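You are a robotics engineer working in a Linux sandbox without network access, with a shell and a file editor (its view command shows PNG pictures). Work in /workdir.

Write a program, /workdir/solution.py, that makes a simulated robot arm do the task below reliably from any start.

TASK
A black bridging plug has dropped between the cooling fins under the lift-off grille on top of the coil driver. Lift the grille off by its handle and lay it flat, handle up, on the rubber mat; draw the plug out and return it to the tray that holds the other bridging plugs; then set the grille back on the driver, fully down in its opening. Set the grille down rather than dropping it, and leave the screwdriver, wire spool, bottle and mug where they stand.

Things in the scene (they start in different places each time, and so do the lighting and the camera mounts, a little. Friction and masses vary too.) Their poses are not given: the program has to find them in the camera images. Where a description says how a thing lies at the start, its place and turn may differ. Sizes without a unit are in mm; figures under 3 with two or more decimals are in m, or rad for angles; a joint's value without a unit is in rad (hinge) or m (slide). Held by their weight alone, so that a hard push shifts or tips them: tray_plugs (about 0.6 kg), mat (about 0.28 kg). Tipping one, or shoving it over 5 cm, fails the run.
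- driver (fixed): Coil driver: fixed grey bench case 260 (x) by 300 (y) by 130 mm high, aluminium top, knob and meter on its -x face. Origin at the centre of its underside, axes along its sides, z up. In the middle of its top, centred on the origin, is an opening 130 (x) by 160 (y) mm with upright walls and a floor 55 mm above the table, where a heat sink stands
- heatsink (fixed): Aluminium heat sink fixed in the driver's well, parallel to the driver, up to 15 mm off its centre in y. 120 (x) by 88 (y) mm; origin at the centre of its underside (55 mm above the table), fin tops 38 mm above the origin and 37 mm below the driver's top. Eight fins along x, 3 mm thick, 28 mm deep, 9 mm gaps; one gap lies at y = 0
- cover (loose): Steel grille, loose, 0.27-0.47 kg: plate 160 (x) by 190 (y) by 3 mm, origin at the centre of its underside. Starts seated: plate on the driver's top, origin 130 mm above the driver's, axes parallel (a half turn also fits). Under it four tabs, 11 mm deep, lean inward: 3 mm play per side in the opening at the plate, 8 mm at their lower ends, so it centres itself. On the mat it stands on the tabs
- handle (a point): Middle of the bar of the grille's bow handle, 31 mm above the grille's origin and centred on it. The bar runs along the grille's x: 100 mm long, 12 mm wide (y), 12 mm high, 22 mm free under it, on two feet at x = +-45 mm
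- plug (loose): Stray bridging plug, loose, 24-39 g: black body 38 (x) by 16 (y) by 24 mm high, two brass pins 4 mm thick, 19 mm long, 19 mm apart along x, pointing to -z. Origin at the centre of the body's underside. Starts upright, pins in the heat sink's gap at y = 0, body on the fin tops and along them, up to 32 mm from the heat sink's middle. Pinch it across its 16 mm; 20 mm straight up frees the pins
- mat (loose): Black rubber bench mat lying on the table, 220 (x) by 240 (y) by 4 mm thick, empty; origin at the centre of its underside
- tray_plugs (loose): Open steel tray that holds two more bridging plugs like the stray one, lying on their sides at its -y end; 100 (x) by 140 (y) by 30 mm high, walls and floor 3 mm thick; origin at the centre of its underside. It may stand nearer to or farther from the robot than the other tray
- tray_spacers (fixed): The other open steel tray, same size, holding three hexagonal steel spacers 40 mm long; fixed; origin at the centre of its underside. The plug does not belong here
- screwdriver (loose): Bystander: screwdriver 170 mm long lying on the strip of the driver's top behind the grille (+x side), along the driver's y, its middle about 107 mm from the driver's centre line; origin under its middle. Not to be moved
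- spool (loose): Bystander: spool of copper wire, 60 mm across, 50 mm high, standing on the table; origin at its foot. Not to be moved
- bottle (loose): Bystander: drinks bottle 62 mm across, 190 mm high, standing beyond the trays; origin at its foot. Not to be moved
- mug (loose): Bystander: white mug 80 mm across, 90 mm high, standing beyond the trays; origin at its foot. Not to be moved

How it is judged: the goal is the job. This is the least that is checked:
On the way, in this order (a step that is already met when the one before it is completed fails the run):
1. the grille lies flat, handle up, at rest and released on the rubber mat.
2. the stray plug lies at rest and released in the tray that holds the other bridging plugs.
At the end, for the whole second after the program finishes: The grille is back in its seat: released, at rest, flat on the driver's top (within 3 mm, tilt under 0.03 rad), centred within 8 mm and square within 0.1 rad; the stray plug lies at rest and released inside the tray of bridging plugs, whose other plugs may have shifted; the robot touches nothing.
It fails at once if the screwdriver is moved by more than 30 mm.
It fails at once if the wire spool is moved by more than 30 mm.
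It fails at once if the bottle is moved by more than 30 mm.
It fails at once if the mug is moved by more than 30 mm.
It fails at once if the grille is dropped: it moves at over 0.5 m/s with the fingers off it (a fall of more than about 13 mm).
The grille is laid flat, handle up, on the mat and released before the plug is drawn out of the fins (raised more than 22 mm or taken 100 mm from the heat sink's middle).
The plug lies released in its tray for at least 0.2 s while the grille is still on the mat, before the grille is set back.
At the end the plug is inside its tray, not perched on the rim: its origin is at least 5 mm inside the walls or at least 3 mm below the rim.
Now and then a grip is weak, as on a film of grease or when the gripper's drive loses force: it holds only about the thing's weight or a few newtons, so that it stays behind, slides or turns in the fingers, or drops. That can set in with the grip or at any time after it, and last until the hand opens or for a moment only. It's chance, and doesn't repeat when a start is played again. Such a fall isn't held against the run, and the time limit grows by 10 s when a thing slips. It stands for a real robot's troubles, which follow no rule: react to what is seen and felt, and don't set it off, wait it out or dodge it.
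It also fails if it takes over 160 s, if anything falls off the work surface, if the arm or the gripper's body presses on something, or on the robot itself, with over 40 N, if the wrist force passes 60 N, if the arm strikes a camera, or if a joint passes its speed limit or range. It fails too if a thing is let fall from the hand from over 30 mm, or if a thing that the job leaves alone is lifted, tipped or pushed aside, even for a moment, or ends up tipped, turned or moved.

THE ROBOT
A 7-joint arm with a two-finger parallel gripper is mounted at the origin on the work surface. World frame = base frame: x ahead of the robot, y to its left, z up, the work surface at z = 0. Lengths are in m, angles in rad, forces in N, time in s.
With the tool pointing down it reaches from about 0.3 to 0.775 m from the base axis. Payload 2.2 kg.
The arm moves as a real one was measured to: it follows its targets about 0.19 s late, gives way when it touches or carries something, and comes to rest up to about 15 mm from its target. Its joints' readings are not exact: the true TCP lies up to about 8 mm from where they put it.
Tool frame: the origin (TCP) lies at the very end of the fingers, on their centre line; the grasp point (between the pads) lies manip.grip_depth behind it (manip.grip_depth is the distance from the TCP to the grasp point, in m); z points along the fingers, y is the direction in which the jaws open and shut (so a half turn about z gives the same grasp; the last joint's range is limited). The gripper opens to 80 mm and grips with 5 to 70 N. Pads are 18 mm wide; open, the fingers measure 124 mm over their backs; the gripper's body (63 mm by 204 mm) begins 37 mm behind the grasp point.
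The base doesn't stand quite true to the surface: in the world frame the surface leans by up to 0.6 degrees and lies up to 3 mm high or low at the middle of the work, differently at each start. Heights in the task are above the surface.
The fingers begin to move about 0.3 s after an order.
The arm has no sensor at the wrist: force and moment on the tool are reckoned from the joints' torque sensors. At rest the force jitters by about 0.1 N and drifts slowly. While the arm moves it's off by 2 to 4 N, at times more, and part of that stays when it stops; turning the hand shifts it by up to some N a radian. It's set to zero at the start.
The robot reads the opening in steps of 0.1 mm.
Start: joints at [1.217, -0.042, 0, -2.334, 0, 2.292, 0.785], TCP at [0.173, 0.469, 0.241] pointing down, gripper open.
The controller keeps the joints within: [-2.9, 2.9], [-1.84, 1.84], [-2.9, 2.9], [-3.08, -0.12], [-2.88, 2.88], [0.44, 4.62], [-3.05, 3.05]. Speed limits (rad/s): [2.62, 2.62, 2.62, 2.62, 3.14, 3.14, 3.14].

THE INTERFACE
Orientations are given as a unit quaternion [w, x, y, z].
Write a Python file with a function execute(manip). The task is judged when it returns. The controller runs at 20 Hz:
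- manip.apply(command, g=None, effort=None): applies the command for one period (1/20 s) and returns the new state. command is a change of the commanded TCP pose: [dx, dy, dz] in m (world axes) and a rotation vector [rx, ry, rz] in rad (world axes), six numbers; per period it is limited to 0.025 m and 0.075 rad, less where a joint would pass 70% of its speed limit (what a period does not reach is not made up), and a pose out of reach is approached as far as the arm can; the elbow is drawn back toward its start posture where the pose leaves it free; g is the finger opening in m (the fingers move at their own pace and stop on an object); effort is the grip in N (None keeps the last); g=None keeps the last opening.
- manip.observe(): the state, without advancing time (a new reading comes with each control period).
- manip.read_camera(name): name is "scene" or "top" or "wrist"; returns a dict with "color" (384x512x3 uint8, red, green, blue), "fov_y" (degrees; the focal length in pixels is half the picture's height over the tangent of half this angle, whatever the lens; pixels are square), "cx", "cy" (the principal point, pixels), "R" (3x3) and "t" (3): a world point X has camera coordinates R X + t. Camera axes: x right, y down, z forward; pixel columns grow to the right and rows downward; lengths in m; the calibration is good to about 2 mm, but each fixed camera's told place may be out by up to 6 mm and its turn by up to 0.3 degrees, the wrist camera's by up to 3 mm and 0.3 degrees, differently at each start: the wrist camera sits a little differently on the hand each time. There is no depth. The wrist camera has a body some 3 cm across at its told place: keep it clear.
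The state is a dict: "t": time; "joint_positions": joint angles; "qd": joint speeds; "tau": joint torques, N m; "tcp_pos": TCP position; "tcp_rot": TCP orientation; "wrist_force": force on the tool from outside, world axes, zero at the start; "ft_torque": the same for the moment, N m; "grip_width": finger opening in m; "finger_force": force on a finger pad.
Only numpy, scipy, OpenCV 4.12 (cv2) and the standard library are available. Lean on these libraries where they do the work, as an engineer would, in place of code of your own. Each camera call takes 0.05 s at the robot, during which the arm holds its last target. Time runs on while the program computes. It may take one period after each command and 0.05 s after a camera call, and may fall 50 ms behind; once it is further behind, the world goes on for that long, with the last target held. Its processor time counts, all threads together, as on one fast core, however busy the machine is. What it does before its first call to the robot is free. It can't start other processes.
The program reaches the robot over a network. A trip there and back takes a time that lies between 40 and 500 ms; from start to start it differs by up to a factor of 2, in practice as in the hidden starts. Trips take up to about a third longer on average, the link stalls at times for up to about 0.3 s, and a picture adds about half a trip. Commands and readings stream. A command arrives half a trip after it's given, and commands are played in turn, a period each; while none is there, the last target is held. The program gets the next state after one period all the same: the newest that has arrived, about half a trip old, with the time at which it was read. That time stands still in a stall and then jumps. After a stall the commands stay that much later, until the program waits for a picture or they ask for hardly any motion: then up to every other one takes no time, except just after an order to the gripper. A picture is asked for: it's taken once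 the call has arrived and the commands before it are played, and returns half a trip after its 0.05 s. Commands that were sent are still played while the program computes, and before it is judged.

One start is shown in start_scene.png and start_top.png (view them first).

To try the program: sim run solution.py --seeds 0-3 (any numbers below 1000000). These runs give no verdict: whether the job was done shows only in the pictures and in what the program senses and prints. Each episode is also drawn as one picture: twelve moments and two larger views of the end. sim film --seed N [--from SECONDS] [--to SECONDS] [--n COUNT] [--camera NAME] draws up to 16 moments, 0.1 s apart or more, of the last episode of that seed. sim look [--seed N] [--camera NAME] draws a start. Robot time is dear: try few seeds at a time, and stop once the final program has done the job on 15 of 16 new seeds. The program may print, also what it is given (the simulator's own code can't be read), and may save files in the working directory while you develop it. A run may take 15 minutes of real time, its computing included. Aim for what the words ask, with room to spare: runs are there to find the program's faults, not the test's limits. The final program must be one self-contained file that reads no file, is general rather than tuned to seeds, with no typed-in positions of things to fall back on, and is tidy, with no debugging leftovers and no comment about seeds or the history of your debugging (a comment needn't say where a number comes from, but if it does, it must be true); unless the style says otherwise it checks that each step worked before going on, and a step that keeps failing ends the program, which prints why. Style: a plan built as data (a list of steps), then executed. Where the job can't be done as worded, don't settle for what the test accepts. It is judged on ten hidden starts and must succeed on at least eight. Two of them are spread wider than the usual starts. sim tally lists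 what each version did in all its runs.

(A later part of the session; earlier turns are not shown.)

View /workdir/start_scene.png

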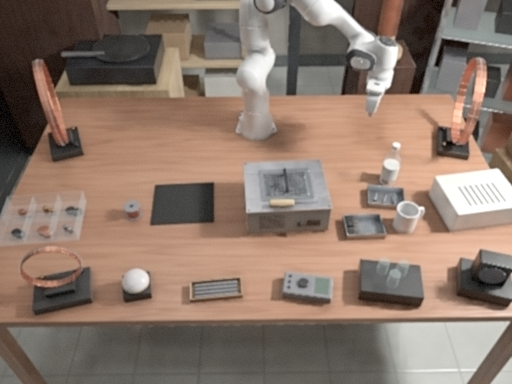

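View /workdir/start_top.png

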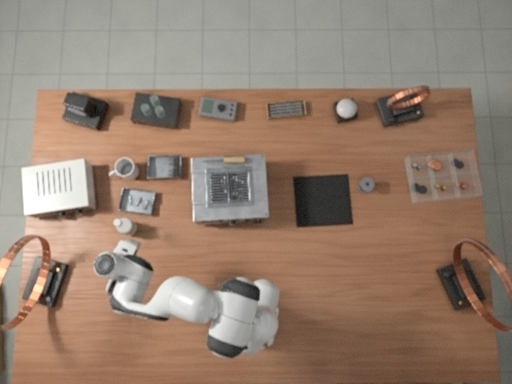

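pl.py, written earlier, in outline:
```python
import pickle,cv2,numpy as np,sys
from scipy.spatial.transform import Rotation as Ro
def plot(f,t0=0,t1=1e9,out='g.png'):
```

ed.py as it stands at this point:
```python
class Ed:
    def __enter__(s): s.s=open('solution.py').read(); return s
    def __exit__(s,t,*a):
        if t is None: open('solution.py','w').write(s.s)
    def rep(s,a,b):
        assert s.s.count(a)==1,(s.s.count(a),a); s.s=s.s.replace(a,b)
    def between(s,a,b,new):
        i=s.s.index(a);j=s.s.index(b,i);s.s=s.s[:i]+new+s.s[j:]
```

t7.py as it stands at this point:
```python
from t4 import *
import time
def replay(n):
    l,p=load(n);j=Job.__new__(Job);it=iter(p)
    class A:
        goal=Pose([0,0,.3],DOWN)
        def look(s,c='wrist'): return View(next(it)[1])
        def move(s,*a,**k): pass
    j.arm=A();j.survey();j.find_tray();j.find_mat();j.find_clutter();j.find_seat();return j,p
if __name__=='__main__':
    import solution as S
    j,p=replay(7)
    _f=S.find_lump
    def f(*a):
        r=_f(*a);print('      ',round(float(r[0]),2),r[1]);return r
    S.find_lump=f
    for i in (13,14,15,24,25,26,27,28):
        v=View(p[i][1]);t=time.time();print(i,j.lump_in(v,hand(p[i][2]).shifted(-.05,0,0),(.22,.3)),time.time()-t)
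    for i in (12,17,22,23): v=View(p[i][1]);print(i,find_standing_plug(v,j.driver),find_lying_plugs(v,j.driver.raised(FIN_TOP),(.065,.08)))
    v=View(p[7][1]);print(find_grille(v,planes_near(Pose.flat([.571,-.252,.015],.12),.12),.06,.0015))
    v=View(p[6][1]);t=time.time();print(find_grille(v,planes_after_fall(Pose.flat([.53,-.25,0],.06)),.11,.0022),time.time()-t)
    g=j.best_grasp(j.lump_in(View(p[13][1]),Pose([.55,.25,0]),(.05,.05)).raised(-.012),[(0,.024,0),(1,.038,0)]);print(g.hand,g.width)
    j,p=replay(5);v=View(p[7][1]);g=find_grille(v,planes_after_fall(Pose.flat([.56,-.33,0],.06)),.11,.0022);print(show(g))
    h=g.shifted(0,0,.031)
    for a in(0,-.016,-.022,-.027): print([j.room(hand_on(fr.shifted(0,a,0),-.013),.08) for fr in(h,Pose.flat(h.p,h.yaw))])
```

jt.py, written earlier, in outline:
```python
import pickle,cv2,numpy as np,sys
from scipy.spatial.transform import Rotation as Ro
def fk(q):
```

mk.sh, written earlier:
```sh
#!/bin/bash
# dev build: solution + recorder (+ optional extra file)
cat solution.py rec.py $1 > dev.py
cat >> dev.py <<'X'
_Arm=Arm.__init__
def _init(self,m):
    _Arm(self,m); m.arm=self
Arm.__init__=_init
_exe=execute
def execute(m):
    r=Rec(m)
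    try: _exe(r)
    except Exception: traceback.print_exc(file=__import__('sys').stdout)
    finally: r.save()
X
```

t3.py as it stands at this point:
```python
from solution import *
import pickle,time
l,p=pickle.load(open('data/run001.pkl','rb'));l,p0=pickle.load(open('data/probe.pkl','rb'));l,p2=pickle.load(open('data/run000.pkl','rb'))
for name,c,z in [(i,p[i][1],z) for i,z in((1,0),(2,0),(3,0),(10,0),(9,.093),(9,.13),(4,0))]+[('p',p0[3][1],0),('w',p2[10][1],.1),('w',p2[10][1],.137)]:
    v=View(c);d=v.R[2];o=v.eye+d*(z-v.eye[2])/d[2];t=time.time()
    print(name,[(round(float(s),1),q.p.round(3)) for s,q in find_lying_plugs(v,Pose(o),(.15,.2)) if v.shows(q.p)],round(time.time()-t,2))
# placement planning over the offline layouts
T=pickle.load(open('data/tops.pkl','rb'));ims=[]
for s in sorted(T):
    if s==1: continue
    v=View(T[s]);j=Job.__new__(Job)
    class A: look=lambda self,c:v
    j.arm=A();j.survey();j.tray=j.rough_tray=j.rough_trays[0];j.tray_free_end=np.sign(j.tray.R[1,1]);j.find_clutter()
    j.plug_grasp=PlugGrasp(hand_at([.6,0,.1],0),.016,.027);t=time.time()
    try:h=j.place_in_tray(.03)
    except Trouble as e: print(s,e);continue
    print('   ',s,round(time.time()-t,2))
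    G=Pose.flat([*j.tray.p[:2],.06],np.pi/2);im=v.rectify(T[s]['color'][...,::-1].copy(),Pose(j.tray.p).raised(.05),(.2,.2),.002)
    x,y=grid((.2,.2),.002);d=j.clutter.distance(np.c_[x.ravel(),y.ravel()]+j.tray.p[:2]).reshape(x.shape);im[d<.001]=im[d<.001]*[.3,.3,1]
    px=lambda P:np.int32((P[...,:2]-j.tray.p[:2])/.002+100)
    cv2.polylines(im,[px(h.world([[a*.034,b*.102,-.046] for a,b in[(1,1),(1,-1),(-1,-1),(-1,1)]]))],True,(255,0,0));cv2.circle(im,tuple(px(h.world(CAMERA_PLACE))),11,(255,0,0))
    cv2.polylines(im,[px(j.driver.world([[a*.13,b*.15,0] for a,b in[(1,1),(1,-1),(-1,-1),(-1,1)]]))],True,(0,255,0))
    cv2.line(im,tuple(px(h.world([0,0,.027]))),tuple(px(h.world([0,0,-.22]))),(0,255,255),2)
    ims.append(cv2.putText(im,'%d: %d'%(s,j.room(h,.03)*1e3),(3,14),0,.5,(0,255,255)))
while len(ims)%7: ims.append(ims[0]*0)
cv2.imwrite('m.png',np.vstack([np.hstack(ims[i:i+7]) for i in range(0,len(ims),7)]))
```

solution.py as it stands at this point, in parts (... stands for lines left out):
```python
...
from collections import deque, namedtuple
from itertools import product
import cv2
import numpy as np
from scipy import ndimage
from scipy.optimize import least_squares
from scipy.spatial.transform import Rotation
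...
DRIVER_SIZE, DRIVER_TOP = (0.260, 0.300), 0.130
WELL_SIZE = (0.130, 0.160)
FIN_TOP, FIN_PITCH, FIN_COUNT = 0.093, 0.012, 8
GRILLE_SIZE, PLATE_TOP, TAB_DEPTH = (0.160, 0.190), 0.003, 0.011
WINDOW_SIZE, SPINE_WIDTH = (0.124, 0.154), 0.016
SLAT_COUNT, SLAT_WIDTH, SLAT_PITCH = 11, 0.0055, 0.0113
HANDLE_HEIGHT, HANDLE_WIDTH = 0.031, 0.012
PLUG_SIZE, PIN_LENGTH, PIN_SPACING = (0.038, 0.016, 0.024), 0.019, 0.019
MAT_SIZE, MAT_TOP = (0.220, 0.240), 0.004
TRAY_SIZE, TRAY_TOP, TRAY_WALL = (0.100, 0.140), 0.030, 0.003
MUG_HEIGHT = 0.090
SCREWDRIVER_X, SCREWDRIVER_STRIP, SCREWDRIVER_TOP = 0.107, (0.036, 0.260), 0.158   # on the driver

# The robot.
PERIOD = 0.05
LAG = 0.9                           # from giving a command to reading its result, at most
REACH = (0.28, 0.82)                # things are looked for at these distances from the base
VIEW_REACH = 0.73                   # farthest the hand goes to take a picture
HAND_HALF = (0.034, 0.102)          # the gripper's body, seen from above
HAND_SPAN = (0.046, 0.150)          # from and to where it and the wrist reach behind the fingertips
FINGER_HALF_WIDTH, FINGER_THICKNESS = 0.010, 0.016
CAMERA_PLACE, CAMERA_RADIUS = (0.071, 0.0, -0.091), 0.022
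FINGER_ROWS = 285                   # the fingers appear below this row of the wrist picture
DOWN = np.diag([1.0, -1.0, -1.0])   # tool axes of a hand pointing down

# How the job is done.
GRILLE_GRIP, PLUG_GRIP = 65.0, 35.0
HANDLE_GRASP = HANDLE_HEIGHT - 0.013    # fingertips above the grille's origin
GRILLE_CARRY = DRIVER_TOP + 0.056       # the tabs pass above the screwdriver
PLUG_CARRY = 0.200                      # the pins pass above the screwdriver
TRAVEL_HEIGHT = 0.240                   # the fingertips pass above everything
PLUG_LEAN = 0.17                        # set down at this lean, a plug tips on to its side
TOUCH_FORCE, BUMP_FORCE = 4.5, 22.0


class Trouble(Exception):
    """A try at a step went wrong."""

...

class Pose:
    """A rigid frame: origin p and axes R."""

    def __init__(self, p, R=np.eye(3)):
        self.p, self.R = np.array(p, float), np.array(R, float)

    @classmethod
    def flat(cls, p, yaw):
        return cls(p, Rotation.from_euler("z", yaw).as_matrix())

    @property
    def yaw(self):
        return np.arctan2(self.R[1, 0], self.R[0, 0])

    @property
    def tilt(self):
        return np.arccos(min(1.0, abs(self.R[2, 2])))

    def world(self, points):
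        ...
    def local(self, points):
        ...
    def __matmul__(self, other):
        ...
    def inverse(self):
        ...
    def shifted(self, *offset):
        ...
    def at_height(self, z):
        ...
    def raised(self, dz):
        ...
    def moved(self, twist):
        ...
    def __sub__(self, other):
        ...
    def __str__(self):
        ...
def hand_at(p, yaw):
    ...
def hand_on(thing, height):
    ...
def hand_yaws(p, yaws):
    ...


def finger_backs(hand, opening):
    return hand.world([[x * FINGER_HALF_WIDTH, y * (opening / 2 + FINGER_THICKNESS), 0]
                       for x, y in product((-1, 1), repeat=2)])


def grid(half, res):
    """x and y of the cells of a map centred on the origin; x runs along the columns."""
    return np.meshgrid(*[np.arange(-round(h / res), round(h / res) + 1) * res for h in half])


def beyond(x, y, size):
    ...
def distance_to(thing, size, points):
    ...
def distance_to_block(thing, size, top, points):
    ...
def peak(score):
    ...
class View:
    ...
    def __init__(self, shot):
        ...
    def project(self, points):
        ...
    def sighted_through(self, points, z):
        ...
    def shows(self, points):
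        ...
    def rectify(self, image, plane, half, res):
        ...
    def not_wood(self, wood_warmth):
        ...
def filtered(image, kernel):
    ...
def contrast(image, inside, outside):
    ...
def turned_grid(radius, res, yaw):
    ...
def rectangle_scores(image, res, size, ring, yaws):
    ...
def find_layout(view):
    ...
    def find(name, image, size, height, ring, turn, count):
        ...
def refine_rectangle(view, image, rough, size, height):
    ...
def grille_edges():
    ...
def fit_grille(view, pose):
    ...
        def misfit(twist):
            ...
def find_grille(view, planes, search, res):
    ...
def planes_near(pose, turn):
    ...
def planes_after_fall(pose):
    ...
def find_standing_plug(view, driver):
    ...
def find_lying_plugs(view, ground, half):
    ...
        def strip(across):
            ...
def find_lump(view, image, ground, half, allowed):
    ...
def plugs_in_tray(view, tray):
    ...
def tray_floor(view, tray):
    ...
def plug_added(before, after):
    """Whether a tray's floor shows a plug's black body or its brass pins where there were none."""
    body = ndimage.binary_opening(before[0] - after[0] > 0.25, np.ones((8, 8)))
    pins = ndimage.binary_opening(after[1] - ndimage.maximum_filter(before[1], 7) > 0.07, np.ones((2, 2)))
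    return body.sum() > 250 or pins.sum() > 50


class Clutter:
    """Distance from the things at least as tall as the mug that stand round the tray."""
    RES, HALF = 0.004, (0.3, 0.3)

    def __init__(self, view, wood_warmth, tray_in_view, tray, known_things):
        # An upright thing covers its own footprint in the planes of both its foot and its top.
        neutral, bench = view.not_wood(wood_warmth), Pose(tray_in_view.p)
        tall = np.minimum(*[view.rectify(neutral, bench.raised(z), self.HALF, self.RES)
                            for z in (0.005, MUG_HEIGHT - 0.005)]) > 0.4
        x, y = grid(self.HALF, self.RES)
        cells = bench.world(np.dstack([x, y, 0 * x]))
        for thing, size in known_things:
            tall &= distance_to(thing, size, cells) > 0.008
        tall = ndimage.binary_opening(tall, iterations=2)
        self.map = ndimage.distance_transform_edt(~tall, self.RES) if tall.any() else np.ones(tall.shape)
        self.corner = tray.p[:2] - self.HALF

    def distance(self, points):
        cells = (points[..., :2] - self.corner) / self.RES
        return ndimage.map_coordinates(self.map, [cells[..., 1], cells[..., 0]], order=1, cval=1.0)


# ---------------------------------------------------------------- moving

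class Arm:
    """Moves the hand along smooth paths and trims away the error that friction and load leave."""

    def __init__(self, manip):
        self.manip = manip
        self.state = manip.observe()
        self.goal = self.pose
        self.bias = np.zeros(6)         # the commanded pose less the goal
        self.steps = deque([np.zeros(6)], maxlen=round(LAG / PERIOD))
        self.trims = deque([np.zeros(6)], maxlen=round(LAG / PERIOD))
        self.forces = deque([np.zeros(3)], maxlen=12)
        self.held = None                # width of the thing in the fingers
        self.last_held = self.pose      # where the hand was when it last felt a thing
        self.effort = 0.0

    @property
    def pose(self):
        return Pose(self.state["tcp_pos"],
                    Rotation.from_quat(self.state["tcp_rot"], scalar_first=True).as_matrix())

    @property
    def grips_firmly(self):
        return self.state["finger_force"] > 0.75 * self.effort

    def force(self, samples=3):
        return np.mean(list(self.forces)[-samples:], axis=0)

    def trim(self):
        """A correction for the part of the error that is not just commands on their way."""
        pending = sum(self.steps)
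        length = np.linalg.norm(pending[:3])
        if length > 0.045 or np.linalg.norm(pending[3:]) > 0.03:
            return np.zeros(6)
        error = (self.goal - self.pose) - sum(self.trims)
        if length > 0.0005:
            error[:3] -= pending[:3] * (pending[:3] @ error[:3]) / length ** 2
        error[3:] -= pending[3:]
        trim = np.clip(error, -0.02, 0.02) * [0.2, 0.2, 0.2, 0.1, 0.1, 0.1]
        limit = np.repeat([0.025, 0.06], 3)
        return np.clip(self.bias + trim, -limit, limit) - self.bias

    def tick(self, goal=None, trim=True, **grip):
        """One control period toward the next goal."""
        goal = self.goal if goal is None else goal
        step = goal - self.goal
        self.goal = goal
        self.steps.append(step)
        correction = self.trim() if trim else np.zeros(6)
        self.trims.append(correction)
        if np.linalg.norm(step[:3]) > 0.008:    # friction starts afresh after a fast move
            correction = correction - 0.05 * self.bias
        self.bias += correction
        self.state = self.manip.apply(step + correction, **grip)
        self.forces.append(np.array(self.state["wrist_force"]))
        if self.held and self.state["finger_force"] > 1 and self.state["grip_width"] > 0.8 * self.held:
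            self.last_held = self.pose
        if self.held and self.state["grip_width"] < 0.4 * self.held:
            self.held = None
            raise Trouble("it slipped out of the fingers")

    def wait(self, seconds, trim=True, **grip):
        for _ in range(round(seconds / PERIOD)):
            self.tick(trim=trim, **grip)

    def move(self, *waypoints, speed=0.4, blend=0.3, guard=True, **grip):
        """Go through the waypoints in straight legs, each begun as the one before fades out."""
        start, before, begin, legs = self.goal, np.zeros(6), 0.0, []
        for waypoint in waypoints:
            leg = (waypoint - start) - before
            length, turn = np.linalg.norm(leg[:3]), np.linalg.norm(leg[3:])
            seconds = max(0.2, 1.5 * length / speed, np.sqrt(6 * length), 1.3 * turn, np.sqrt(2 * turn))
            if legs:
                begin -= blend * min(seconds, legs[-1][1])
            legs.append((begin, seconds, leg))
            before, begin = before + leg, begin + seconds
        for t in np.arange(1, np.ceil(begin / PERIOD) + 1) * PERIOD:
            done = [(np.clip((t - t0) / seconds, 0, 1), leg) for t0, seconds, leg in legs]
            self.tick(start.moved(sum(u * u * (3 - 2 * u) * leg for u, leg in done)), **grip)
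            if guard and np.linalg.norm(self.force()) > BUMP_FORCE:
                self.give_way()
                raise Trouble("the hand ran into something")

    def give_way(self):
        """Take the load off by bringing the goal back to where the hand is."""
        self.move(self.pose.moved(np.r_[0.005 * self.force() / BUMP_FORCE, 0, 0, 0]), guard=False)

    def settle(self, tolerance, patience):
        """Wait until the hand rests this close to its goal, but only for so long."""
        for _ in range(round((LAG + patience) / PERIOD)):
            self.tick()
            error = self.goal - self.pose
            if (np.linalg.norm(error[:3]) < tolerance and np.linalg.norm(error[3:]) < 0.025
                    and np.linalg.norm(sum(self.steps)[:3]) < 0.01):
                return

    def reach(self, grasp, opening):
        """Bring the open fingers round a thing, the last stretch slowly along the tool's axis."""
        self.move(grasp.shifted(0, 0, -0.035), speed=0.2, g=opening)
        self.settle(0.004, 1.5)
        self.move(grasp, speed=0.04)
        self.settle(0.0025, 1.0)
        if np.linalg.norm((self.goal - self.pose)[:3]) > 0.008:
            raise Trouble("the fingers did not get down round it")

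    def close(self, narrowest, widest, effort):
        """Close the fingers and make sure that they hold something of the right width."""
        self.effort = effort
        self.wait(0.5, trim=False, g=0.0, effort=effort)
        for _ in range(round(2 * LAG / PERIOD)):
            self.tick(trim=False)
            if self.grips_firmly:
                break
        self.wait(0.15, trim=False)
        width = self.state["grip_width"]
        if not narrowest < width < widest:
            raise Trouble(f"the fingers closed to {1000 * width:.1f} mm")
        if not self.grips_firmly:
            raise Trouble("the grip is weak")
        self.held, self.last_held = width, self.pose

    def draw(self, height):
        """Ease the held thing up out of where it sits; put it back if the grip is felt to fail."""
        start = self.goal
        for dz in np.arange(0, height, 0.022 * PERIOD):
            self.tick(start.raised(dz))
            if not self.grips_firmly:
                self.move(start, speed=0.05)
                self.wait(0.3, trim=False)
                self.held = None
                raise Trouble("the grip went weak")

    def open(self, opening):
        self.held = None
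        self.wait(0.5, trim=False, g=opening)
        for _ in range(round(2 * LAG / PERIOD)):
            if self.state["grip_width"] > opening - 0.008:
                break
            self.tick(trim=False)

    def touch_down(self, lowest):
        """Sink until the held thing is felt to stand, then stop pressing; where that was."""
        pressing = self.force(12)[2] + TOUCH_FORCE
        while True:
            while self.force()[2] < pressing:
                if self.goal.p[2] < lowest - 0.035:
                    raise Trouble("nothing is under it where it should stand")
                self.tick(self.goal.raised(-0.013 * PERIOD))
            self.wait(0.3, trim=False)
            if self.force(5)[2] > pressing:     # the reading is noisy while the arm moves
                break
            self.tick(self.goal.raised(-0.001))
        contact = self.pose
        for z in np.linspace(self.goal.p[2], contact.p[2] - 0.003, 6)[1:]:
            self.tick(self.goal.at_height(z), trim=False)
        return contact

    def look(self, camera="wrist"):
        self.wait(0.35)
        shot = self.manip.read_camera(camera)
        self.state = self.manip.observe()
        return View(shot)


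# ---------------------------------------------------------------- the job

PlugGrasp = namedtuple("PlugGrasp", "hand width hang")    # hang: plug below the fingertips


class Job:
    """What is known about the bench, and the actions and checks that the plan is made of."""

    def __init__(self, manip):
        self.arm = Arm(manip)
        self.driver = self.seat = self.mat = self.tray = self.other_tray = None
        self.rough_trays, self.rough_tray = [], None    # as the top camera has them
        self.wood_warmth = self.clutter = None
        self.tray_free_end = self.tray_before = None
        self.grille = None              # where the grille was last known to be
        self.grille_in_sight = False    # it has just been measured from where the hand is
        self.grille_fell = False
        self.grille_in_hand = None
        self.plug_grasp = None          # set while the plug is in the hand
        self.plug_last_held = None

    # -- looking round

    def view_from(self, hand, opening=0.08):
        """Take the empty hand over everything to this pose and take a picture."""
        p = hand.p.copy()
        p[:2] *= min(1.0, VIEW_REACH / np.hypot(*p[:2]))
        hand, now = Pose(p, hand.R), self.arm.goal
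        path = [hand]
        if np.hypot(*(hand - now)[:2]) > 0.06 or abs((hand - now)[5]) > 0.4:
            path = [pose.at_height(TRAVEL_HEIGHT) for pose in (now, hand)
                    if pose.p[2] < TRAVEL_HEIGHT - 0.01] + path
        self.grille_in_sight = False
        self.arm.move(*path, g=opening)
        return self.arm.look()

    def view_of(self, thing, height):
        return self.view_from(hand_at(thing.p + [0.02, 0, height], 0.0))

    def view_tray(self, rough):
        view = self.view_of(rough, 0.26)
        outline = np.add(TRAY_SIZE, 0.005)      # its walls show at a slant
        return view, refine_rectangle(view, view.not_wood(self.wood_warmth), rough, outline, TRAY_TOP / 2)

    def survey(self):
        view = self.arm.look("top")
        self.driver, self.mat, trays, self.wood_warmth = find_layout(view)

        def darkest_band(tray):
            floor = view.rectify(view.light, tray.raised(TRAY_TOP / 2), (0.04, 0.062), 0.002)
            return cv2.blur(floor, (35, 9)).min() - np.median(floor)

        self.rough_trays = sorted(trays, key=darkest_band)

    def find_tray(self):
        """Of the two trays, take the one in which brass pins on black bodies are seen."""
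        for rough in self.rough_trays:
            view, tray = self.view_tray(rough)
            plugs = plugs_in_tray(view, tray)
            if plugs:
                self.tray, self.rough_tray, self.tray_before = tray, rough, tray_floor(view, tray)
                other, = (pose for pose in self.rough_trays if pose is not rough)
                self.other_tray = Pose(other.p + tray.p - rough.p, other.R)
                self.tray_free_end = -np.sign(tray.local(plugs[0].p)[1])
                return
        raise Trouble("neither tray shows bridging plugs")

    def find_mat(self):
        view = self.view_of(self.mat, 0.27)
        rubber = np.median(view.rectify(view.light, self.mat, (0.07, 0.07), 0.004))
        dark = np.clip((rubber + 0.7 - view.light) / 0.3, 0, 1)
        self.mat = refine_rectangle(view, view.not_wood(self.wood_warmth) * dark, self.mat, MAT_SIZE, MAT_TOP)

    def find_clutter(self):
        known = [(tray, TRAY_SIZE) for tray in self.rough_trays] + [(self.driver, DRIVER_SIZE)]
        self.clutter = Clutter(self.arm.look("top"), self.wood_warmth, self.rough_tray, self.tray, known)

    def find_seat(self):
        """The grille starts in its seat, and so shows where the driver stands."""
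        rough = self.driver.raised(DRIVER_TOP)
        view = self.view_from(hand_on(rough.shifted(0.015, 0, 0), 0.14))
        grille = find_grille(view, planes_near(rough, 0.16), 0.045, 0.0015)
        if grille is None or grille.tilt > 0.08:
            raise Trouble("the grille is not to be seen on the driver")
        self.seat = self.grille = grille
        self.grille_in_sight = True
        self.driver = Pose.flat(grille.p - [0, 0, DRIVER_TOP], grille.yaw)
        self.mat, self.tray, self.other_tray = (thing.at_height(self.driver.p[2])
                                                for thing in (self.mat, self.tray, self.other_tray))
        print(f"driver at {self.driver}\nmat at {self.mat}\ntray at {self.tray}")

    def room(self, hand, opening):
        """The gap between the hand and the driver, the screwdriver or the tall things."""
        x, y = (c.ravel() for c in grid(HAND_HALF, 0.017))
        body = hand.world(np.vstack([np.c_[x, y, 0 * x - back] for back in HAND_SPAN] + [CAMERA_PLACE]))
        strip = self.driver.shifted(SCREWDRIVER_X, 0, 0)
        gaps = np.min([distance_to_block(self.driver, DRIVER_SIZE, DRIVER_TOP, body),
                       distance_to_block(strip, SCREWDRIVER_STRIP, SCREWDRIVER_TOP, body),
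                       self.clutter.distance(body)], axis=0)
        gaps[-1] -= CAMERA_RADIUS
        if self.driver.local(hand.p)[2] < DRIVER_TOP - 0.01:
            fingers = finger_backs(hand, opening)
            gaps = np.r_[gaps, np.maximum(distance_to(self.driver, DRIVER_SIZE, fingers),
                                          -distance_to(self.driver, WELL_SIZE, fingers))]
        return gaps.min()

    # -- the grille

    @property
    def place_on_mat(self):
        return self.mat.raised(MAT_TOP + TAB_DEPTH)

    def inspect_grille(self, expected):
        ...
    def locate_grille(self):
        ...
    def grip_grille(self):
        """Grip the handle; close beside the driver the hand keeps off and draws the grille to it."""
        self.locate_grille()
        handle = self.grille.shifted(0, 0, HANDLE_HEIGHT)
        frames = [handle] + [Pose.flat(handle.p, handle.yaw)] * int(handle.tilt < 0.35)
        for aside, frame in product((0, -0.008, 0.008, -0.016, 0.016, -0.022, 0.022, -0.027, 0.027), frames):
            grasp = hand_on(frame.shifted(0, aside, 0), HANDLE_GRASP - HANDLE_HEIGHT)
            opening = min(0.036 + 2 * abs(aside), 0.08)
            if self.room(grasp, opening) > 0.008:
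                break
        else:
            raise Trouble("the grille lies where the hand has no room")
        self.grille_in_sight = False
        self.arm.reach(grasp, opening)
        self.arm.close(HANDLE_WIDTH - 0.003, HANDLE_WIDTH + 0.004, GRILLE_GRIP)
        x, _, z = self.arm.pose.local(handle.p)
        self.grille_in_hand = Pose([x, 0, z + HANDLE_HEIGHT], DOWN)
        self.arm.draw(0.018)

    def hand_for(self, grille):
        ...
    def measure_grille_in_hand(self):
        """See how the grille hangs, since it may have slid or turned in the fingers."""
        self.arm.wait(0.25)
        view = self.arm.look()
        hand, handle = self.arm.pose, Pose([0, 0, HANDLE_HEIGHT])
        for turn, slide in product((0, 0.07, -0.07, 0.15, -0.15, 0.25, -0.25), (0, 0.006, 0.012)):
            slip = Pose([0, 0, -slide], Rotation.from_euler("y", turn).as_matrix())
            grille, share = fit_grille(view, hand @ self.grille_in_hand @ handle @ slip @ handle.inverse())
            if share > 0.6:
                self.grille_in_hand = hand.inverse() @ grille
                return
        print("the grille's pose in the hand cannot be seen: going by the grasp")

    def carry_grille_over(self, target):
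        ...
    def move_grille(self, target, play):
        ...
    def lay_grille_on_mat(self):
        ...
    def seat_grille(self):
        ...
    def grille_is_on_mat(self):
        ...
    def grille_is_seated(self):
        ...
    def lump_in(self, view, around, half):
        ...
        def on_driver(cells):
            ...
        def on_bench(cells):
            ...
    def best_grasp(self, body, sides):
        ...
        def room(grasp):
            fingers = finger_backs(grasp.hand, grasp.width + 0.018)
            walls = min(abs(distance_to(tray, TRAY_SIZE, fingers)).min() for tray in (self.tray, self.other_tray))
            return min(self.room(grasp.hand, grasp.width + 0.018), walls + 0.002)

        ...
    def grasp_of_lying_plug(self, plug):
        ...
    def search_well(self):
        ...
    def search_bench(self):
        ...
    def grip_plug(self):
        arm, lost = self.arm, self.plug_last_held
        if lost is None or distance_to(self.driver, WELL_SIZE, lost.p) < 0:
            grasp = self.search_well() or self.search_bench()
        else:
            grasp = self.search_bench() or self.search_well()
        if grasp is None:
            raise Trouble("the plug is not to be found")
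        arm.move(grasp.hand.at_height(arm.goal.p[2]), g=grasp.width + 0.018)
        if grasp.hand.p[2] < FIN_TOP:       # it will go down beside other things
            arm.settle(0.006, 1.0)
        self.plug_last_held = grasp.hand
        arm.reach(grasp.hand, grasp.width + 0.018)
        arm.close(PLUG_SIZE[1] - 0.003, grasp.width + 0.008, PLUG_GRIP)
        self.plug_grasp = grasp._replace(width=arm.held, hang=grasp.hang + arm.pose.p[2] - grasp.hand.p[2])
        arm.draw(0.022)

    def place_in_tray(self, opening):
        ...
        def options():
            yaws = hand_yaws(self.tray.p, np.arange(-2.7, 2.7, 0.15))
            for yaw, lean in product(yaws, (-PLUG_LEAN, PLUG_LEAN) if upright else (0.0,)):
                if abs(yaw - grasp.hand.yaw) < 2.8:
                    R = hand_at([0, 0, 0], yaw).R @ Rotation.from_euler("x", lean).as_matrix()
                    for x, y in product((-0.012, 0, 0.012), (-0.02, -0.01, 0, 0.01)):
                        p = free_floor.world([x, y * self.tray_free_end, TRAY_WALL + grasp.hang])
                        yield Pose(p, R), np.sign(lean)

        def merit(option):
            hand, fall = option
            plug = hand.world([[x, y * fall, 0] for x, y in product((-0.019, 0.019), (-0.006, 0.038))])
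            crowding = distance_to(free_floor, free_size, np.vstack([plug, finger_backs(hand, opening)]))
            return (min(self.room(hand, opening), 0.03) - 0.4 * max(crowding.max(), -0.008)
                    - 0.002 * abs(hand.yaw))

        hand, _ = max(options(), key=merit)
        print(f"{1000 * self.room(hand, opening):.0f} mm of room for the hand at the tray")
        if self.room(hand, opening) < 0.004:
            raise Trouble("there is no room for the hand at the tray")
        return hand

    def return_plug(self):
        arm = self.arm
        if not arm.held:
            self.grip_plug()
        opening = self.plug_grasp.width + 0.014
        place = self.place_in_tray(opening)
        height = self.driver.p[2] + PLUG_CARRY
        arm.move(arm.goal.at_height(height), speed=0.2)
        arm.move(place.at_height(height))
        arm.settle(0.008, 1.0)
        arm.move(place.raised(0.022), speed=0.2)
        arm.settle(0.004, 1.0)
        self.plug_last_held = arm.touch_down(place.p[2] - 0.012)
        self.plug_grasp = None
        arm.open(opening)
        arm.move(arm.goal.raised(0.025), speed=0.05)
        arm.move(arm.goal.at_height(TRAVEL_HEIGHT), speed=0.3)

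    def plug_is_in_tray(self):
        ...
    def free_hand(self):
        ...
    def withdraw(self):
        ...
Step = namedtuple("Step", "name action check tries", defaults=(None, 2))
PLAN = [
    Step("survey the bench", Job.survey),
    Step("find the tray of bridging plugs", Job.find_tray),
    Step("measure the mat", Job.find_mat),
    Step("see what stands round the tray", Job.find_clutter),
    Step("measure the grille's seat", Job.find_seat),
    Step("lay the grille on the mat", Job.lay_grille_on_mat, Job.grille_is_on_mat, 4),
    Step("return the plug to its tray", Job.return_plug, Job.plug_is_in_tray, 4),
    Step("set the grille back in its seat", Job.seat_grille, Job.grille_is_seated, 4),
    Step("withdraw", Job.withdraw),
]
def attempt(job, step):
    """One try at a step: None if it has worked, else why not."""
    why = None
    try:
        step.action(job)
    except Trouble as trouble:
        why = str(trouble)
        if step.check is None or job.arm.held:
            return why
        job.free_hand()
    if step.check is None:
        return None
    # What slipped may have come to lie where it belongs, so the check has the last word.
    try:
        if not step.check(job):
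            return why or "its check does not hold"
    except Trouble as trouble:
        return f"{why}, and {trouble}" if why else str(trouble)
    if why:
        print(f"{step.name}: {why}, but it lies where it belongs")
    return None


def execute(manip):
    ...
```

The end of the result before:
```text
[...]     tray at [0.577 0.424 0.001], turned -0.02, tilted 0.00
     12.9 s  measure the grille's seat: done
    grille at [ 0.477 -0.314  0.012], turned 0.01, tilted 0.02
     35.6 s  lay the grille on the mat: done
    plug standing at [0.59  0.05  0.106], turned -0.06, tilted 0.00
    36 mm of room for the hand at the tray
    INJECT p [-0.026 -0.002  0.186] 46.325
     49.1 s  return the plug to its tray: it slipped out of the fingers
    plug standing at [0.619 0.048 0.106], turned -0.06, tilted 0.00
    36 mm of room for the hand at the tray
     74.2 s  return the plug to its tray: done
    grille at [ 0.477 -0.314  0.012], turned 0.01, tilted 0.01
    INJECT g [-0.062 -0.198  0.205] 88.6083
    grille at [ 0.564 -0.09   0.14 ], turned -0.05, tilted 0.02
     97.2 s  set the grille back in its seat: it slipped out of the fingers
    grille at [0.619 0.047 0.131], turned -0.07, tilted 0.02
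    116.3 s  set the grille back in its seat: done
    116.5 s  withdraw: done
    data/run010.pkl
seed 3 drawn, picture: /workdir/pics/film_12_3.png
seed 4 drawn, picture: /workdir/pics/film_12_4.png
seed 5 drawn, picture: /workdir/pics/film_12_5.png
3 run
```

```bash
cd /workdir; python3 -c "
from pl import *
mont('data/run009.pkl',1,3,'m1.png',range(5,8)); mont('data/run008.pkl',1,3,'m2.png',range(5,8))
cv2.imwrite('m.png',np.vstack([cv2.imread('m1.png'),cv2.imread('m2.png')]))"; sim film --seed 4 --from 23.2 --to 25 --n 8 --camera scene
```

View /workdir/m.png

```text
picture: /workdir/pics/part_1_4.png
```

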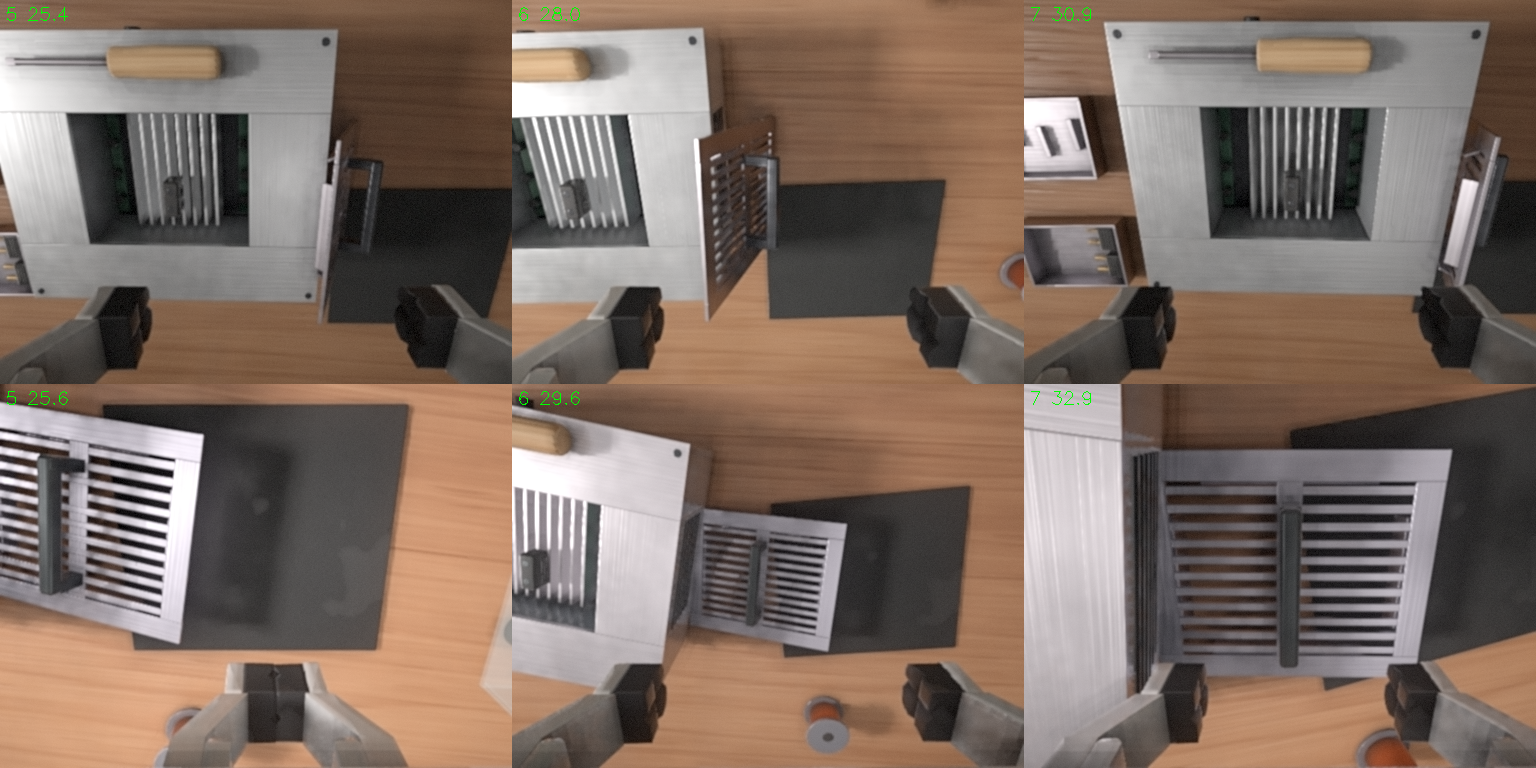

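```bash
cd /workdir; python3 - <<'E'
from ed import Ed
with Ed() as e:
    e.rep("MUG_HEIGHT = 0.090","MUG_HEIGHT, BOTTLE_HEIGHT = 0.090, 0.190")
    e.rep("FINGER_ROWS =","WRIST_BACK, WRIST_OFFSET, WRIST_RADIUS = 0.219, 0.088, 0.056    # the housing round joint 6\nFINGER_ROWS =")
    e.rep('''def grid(half''','''def wrist_axis(hand):
    """Points along joint 6, which lies across the arm; the forearm joins it on the left."""
    tool = hand.R[:, 2]
    outward = np.cross(tool, [-hand.p[1], hand.p[0], 0])
    outward /= np.linalg.norm(outward)
    centre = hand.p - WRIST_BACK * tool - WRIST_OFFSET * outward
    return centre + np.outer([-0.02, 0.01, 0.04, 0.08], np.cross(outward, tool))


def grid(half''')
    e.rep("""        gaps[-1] -= CAMERA_RADIUS
""","""        gaps[-1] -= CAMERA_RADIUS
        wrist = wrist_axis(hand)
        over_bottle = np.maximum(self.driver.local(wrist)[:, 2] - BOTTLE_HEIGHT, 0)
        gaps = np.r_[gaps, np.hypot(self.clutter.distance(wrist), over_bottle) - WRIST_RADIUS]
""")
    e.rep('''"""The gap between the hand and the driver''','''"""The gap between the hand or wrist and the driver''')
    e.rep("""        frames = [handle] + [Pose.flat(handle.p, handle.yaw)] * int(handle.tilt < 0.35)
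        for aside, frame in product((0, -0.008, 0.008, -0.016, 0.016, -0.022, 0.022, -0.027, 0.027), frames):
""","""        frames = [handle]
        if handle.tilt < 0.35:
            frames += [Pose.flat(handle.p, handle.yaw) @ Pose.turned("x", roll) for roll in (0, 0.12, -0.12)]
        for frame, aside in product(frames, (0, -0.008, 0.008, -0.016, 0.016, -0.022, 0.022, -0.027, 0.027)):
""")
    e.rep('''    @property
    def yaw(self):''','''    @classmethod
    def turned(cls, axis, angle):
        return cls([0, 0, 0], Rotation.from_euler(axis, angle).as_matrix())

    @property
    def yaw(self):''')
    e.rep('''slip = Pose([0, 0, -slide], Rotation.from_euler("y", turn).as_matrix())''','''slip = Pose.turned("y", turn).raised(-slide)''')
    e.rep('''R = hand_at([0, 0, 0], yaw).R @ Rotation.from_euler("x", lean).as_matrix()''','''R = hand_at([0, 0, 0], yaw).R @ Pose.turned("x", lean).R''')
    e.rep('''        return f"{why}, and {trouble}" if why else str(trouble)''','''        return f"{why}, and {trouble}" if why not in (None, str(trouble)) else str(trouble)''')
E
python3 - <<'E'
from t7 import *
import jt
# compare the wrist model with the true joint-6 frame at the recorded plug set-downs
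for n in (2,3,4,6,10):
    l,p=load(n);S=[a[3] for a in l];c=[s for s in S if .014<s['grip_width']<.018 and s['finger_force']>20];s=min(c,key=lambda s:s['tcp_pos'][2])
    T,ax,o=jt.fk(s['joint_positions']);w=wrist_axis(hand(s));print(n,o[5],o[5]-.08*ax[5],w[1],w[3])
j,p=replay(8);v=View(p[7][1]);g=find_grille(v,planes_near(Pose([.566,-.287,.03],Pose.turned('x',-.24).R),.1),.03,.0015);print(show(g));h=g.shifted(0,0,.031)
for r in(0,.12,-.12): print([round(j.room(hand_on((Pose.flat(h.p,h.yaw)@Pose.turned('x',r)).shifted(0,a,0),-.013),.08),3) for a in(0,-.016,-.022,-.027)])
E
sed -i '/^for name,c,z in/,/^# placement/d' t3.py; sed -i "s/    ims.append(cv2.putText/    [cv2.circle(im,tuple(q),28,(255,255,0)) for q in px(wrist_axis(h))[[0,3]]]\n&/" t3.py;  python3 t3.py | grep -v '^ ' | awk '{printf "%s ",$1}'
```

View /workdir/m.png

```text
2 [0.4816 0.3411 0.2568] [0.4427 0.4098 0.2701] [0.4822 0.3388 0.2562] [0.4401 0.3935 0.2681]
3 [0.3299 0.3552 0.2474] [0.2824 0.4181 0.2611] [0.3352 0.3479 0.2457] [0.2826 0.3927 0.2572]
4 [0.4982 0.3828 0.2452] [0.4559 0.4493 0.2588] [0.4984 0.3814 0.2448] [0.4541 0.4343 0.2568]
6 [0.4174 0.3553 0.2656] [0.3585 0.4086 0.2562] [0.4023 0.3721 0.2624] [0.3582 0.4257 0.253 ]
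10 [0.5232 0.408  0.2648] [0.4727 0.4699 0.263 ] [0.5158 0.4174 0.2643] [0.4728 0.4727 0.2625]
driver at [ 0.616 -0.059  0.003], turned -0.14, tilted 0.00
mat at [ 0.56  -0.435  0.003], turned 0.16, tilted 0.00
tray at [0.6   0.405 0.003], turned 0.08, tilted 0.00
(array([ 0.566 , -0.2871,  0.0305]), array([-0.2368,  0.0199, -0.0082]))
[np.float64(-0.03), np.float64(-0.014), np.float64(-0.008), np.float64(-0.003)]
[np.float64(-0.025), np.float64(-0.009), np.float64(-0.003), np.float64(0.002)]
[np.float64(-0.033), np.float64(-0.017), np.float64(-0.011), np.float64(-0.006)]
31 46 76 30 60 41 33 73 34 38 34 32 39 66 54 40 35 36 13 36 53 84 33 34 38 48 31 63 60 21 55 34 34 35 55
```

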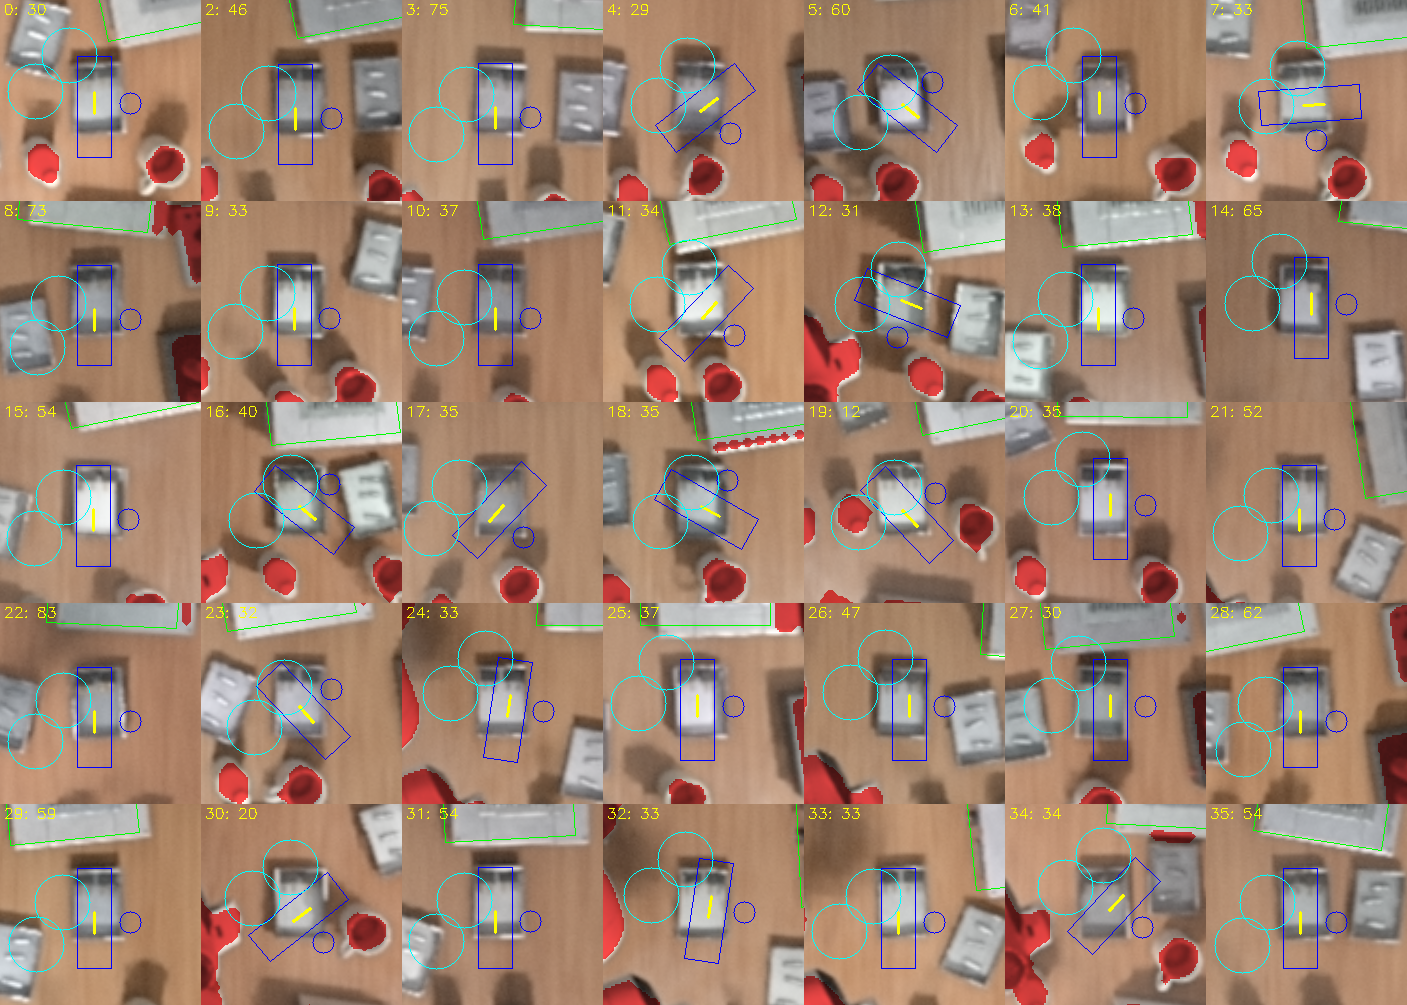

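```bash
cd /workdir; python3 - <<'E'
from ed import Ed
with Ed() as e:
    e.rep("""        wrist = wrist_axis(hand)
        over_bottle = np.maximum(self.driver.local(wrist)[:, 2] - BOTTLE_HEIGHT, 0)
        gaps = np.r_[gaps, np.hypot(self.clutter.distance(wrist), over_bottle) - WRIST_RADIUS]
""","")
    e.rep('''"""The gap between the hand or wrist and the driver''','''"""The gap between the hand and the driver''')
    e.rep('''    # -- the grille
''','''    def wrist_room(self, hand):
        """The gap between the wrist's housing and the tall things, each taken to be the bottle."""
        wrist = wrist_axis(hand)
        above = np.maximum(self.driver.local(wrist)[:, 2] - BOTTLE_HEIGHT, 0)
        return np.hypot(self.clutter.distance(wrist), above).min() - WRIST_RADIUS

    # -- the grille
''')
    e.rep("PLUG_LEAN = 0.17                        # set down at this lean, a plug tips on to its side","PLUG_LEANS = (0.17, -0.17, 0.3, -0.3)   # set down at such a lean, a plug tips on to its side")
    e.rep("(-PLUG_LEAN, PLUG_LEAN) if","PLUG_LEANS if")
    e.rep("yield Pose(p, R), np.sign(lean)","yield Pose(p, R), lean")
    e.between("            hand, fall = option","    def return_plug",'''            hand, lean = option
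            plug = hand.world([[x, y * np.sign(lean), 0] for x, y in product((-0.019, 0.019), (-0.006, 0.038))])
            crowding = distance_to(free_floor, free_size, np.vstack([plug, finger_backs(hand, opening)]))
            return (min(self.room(hand, opening), 0.03) + min(self.wrist_room(hand), 0.03)
                    - 0.4 * max(crowding.max(), -0.008) - 0.002 * abs(hand.yaw) - 0.03 * abs(lean))

        hand, _ = max(options(), key=merit)
        room = min(self.room(hand, opening), self.wrist_room(hand))
        print(f"{1000 * room:.0f} mm of room for the hand at the tray")
        if room < 0.002:
            raise Trouble("there is no room for the hand at the tray")
        return hand

''')
    e.rep("return min(self.room(grasp.hand, grasp.width + 0.018), walls + 0.002)","return min(self.room(grasp.hand, grasp.width + 0.018), self.wrist_room(grasp.hand), walls + 0.002)")
    e.rep("""            frames += [Pose.flat(handle.p, handle.yaw) @ Pose.turned("x", roll) for roll in (0, 0.12, -0.12)]""","""            frames += [Pose.flat(handle.p, handle.yaw) @ Pose.turned("x", roll)
                       for roll in (0, 0.12, -0.12, 0.25, -0.25)]""")
    e.rep("if self.room(grasp, opening) > 0.008:","if self.room(grasp, opening) > 0.006:")
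    # the place in the tray is worked out before the fingers close
    e.rep("""        self.plug_last_held = grasp.hand
""","""        self.plug_last_held = grasp.hand
""")
s=open('/workdir/inj.py').read();s=s[:s.index('CASES={')]+'''CASES={(.615,.18):dict(),     #19
       (.5,.02):dict(p=lambda L,j:np.hypot(*L[:2])>.06 and L[2]>.19),      #6
       (.605,-.055):dict(g=lambda L,j:L[1]<-.22,p=lambda L,j:L[1]>.12)}    #4
'''
open('/workdir/inj.py','w').write(s)
E
python3 t3.py > o.txt; grep -v '^ ' o.txt | awk '{printf "%s ",$1}'; tail -2 o.txt; ./mk.sh inj.py; sim run dev.py --seeds 4,6,19;  sim tally | tail -3
```

```text
31 36 55 30 45 41 33 51 40 36 34 32 39 66 58 50 43 36 12 36 53 59 33 34 38 48 31 43 41 34 39 34 37 32 36 36 mm of room for the hand at the tray
    35 0.33
seed 4: ran (44.92 s, 2.38 s of it while the program computed)
  peaks (forces smoothed over 0.04 s; joint_speed as a share of its limit): {'wrist_N': 5.33, 'joint_speed': 0.37}
  printed:
      1.0 s  survey the bench: done
      4.4 s  find the tray of bridging plugs: done
      9.3 s  measure the mat: done
     10.5 s  see what stands round the tray: done
    driver at [ 0.616 -0.059  0.003], turned -0.14, tilted 0.00
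    mat at [ 0.56  -0.435  0.003], turned 0.16, tilted 0.00
    tray at [0.6   0.405 0.003], turned 0.08, tilted 0.00
     13.2 s  measure the grille's seat: done
    INJECT g [-0.001 -0.237  0.205] 23.3
    the grille's pose in the hand cannot be seen: going by the grasp
    grille at [ 0.555 -0.275  0.034], turned -0.12, tilted 0.32
     33.2 s  lay the grille on the mat: it slipped out of the fingers
    grille at [ 0.556 -0.276  0.037], turned -0.11, tilted 0.34
     36.6 s  lay the grille on the mat: the grille lies where the hand has no room
    grille at [ 0.556 -0.276  0.037], turned -0.11, tilted 0.33
     40.0 s  lay the grille on the mat: the grille lies where the hand has no room
    grille at [ 0.555 -0.277  0.036], turned -0.11, tilted 0.33
     43.3 s  lay the grille on the mat: the grille lies where the hand has no room
    giving up: cannot lay the grille on the mat: the grille lies where the hand has no room
    data/run011.pkl
seed 6: ran (102.48 s, 1.73 s of it while the program computed)
  peaks (forces smoothed over 0.04 s; joint_speed as a share of its limit): {'wrist_N': 12.67, 'joint_speed': 0.37}
  printed:
      0.8 s  survey the bench: done
      3.7 s  find the tray of bridging plugs: done
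      8.0 s  measure the mat: done
      9.0 s  see what stands round the tray: done
    driver at [0.507 0.012 0.007], turned -0.03, tilted 0.00
    mat at [ 0.533 -0.368  0.007], turned -0.08, tilted 0.00
    tray at [0.525 0.436 0.007], turned -0.05, tilted 0.00
     11.4 s  measure the grille's seat: done
    grille at [ 0.534 -0.369  0.021], turned -0.08, tilted 0.01
     32.8 s  lay the grille on the mat: done
    plug standing at [0.496 0.019 0.112], turned -0.03, tilted 0.00
    41 mm of room for the hand at the tray
    INJECT p [-0.009  0.071  0.2  ] 43.125
     45.5 s  return the plug to its tray: it slipped out of the fingers
    fallen plug at [0.543 0.213 0.007], turned 0.23, tilted 0.00
    13 mm of room for the hand at the tray
     75.5 s  return the plug to its tray: done
    grille at [ 0.534 -0.369  0.021], turned -0.08, tilted 0.01
    grille at [0.509 0.01  0.137], turned -0.03, tilted 0.02
    100.4 s  set the grille back in its seat: done
    100.7 s  withdraw: done
    data/run013.pkl
seed 19: ran (92.29 s, 1.28 s of it while the program computed)
  peaks (forces smoothed over 0.04 s; joint_speed as a share of its limit): {'wrist_N': 11.43, 'joint_speed': 0.33}
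  printed:
      1.0 s  survey the bench: done
      4.3 s  find the tray of bridging plugs: done
      8.7 s  measure the mat: done
     10.0 s  see what stands round the tray: done
    driver at [0.62  0.18  0.005], turned -0.16, tilted 0.00
    mat at [ 0.589 -0.225  0.005], turned 0.00, tilted 0.00
    tray at [0.476 0.486 0.005], turned -0.02, tilted 0.00
     12.9 s  measure the grille's seat: done
    grille at [ 0.59  -0.228  0.017], turned 0.00, tilted 0.03
     36.2 s  lay the grille on the mat: done
    plug standing at [0.624 0.188 0.11 ], turned -0.16, tilted 0.00
    10 mm of room for the hand at the tray
     63.0 s  return the plug to its tray: done
    grille at [ 0.59  -0.228  0.017], turned 0.01, tilted 0.03
    grille at [0.622 0.179 0.135], turned -0.16, tilted 0.03
     90.1 s  set the grille back in its seat: done
     90.3 s  withdraw: done
    data/run012.pkl
seed 4 drawn, picture: /workdir/pics/film_15_4.png
seed 6 drawn, picture: /workdir/pics/film_15_6.png
seed 19 drawn, picture: /workdir/pics/film_15_19.png
3 run
version 6, dev.py: 3 runs, on seeds 3-5; peak wrist force 11 N, highest fall 112 mm, largest shift of a thing to be left alone 0 mm
version 7, dev.py: 3 runs, on seeds 4,6,19; peak wrist force 13 N, highest fall 112 mm, largest shift of a thing to be left alone 0 mm
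The program as it stands hasn't run.
```

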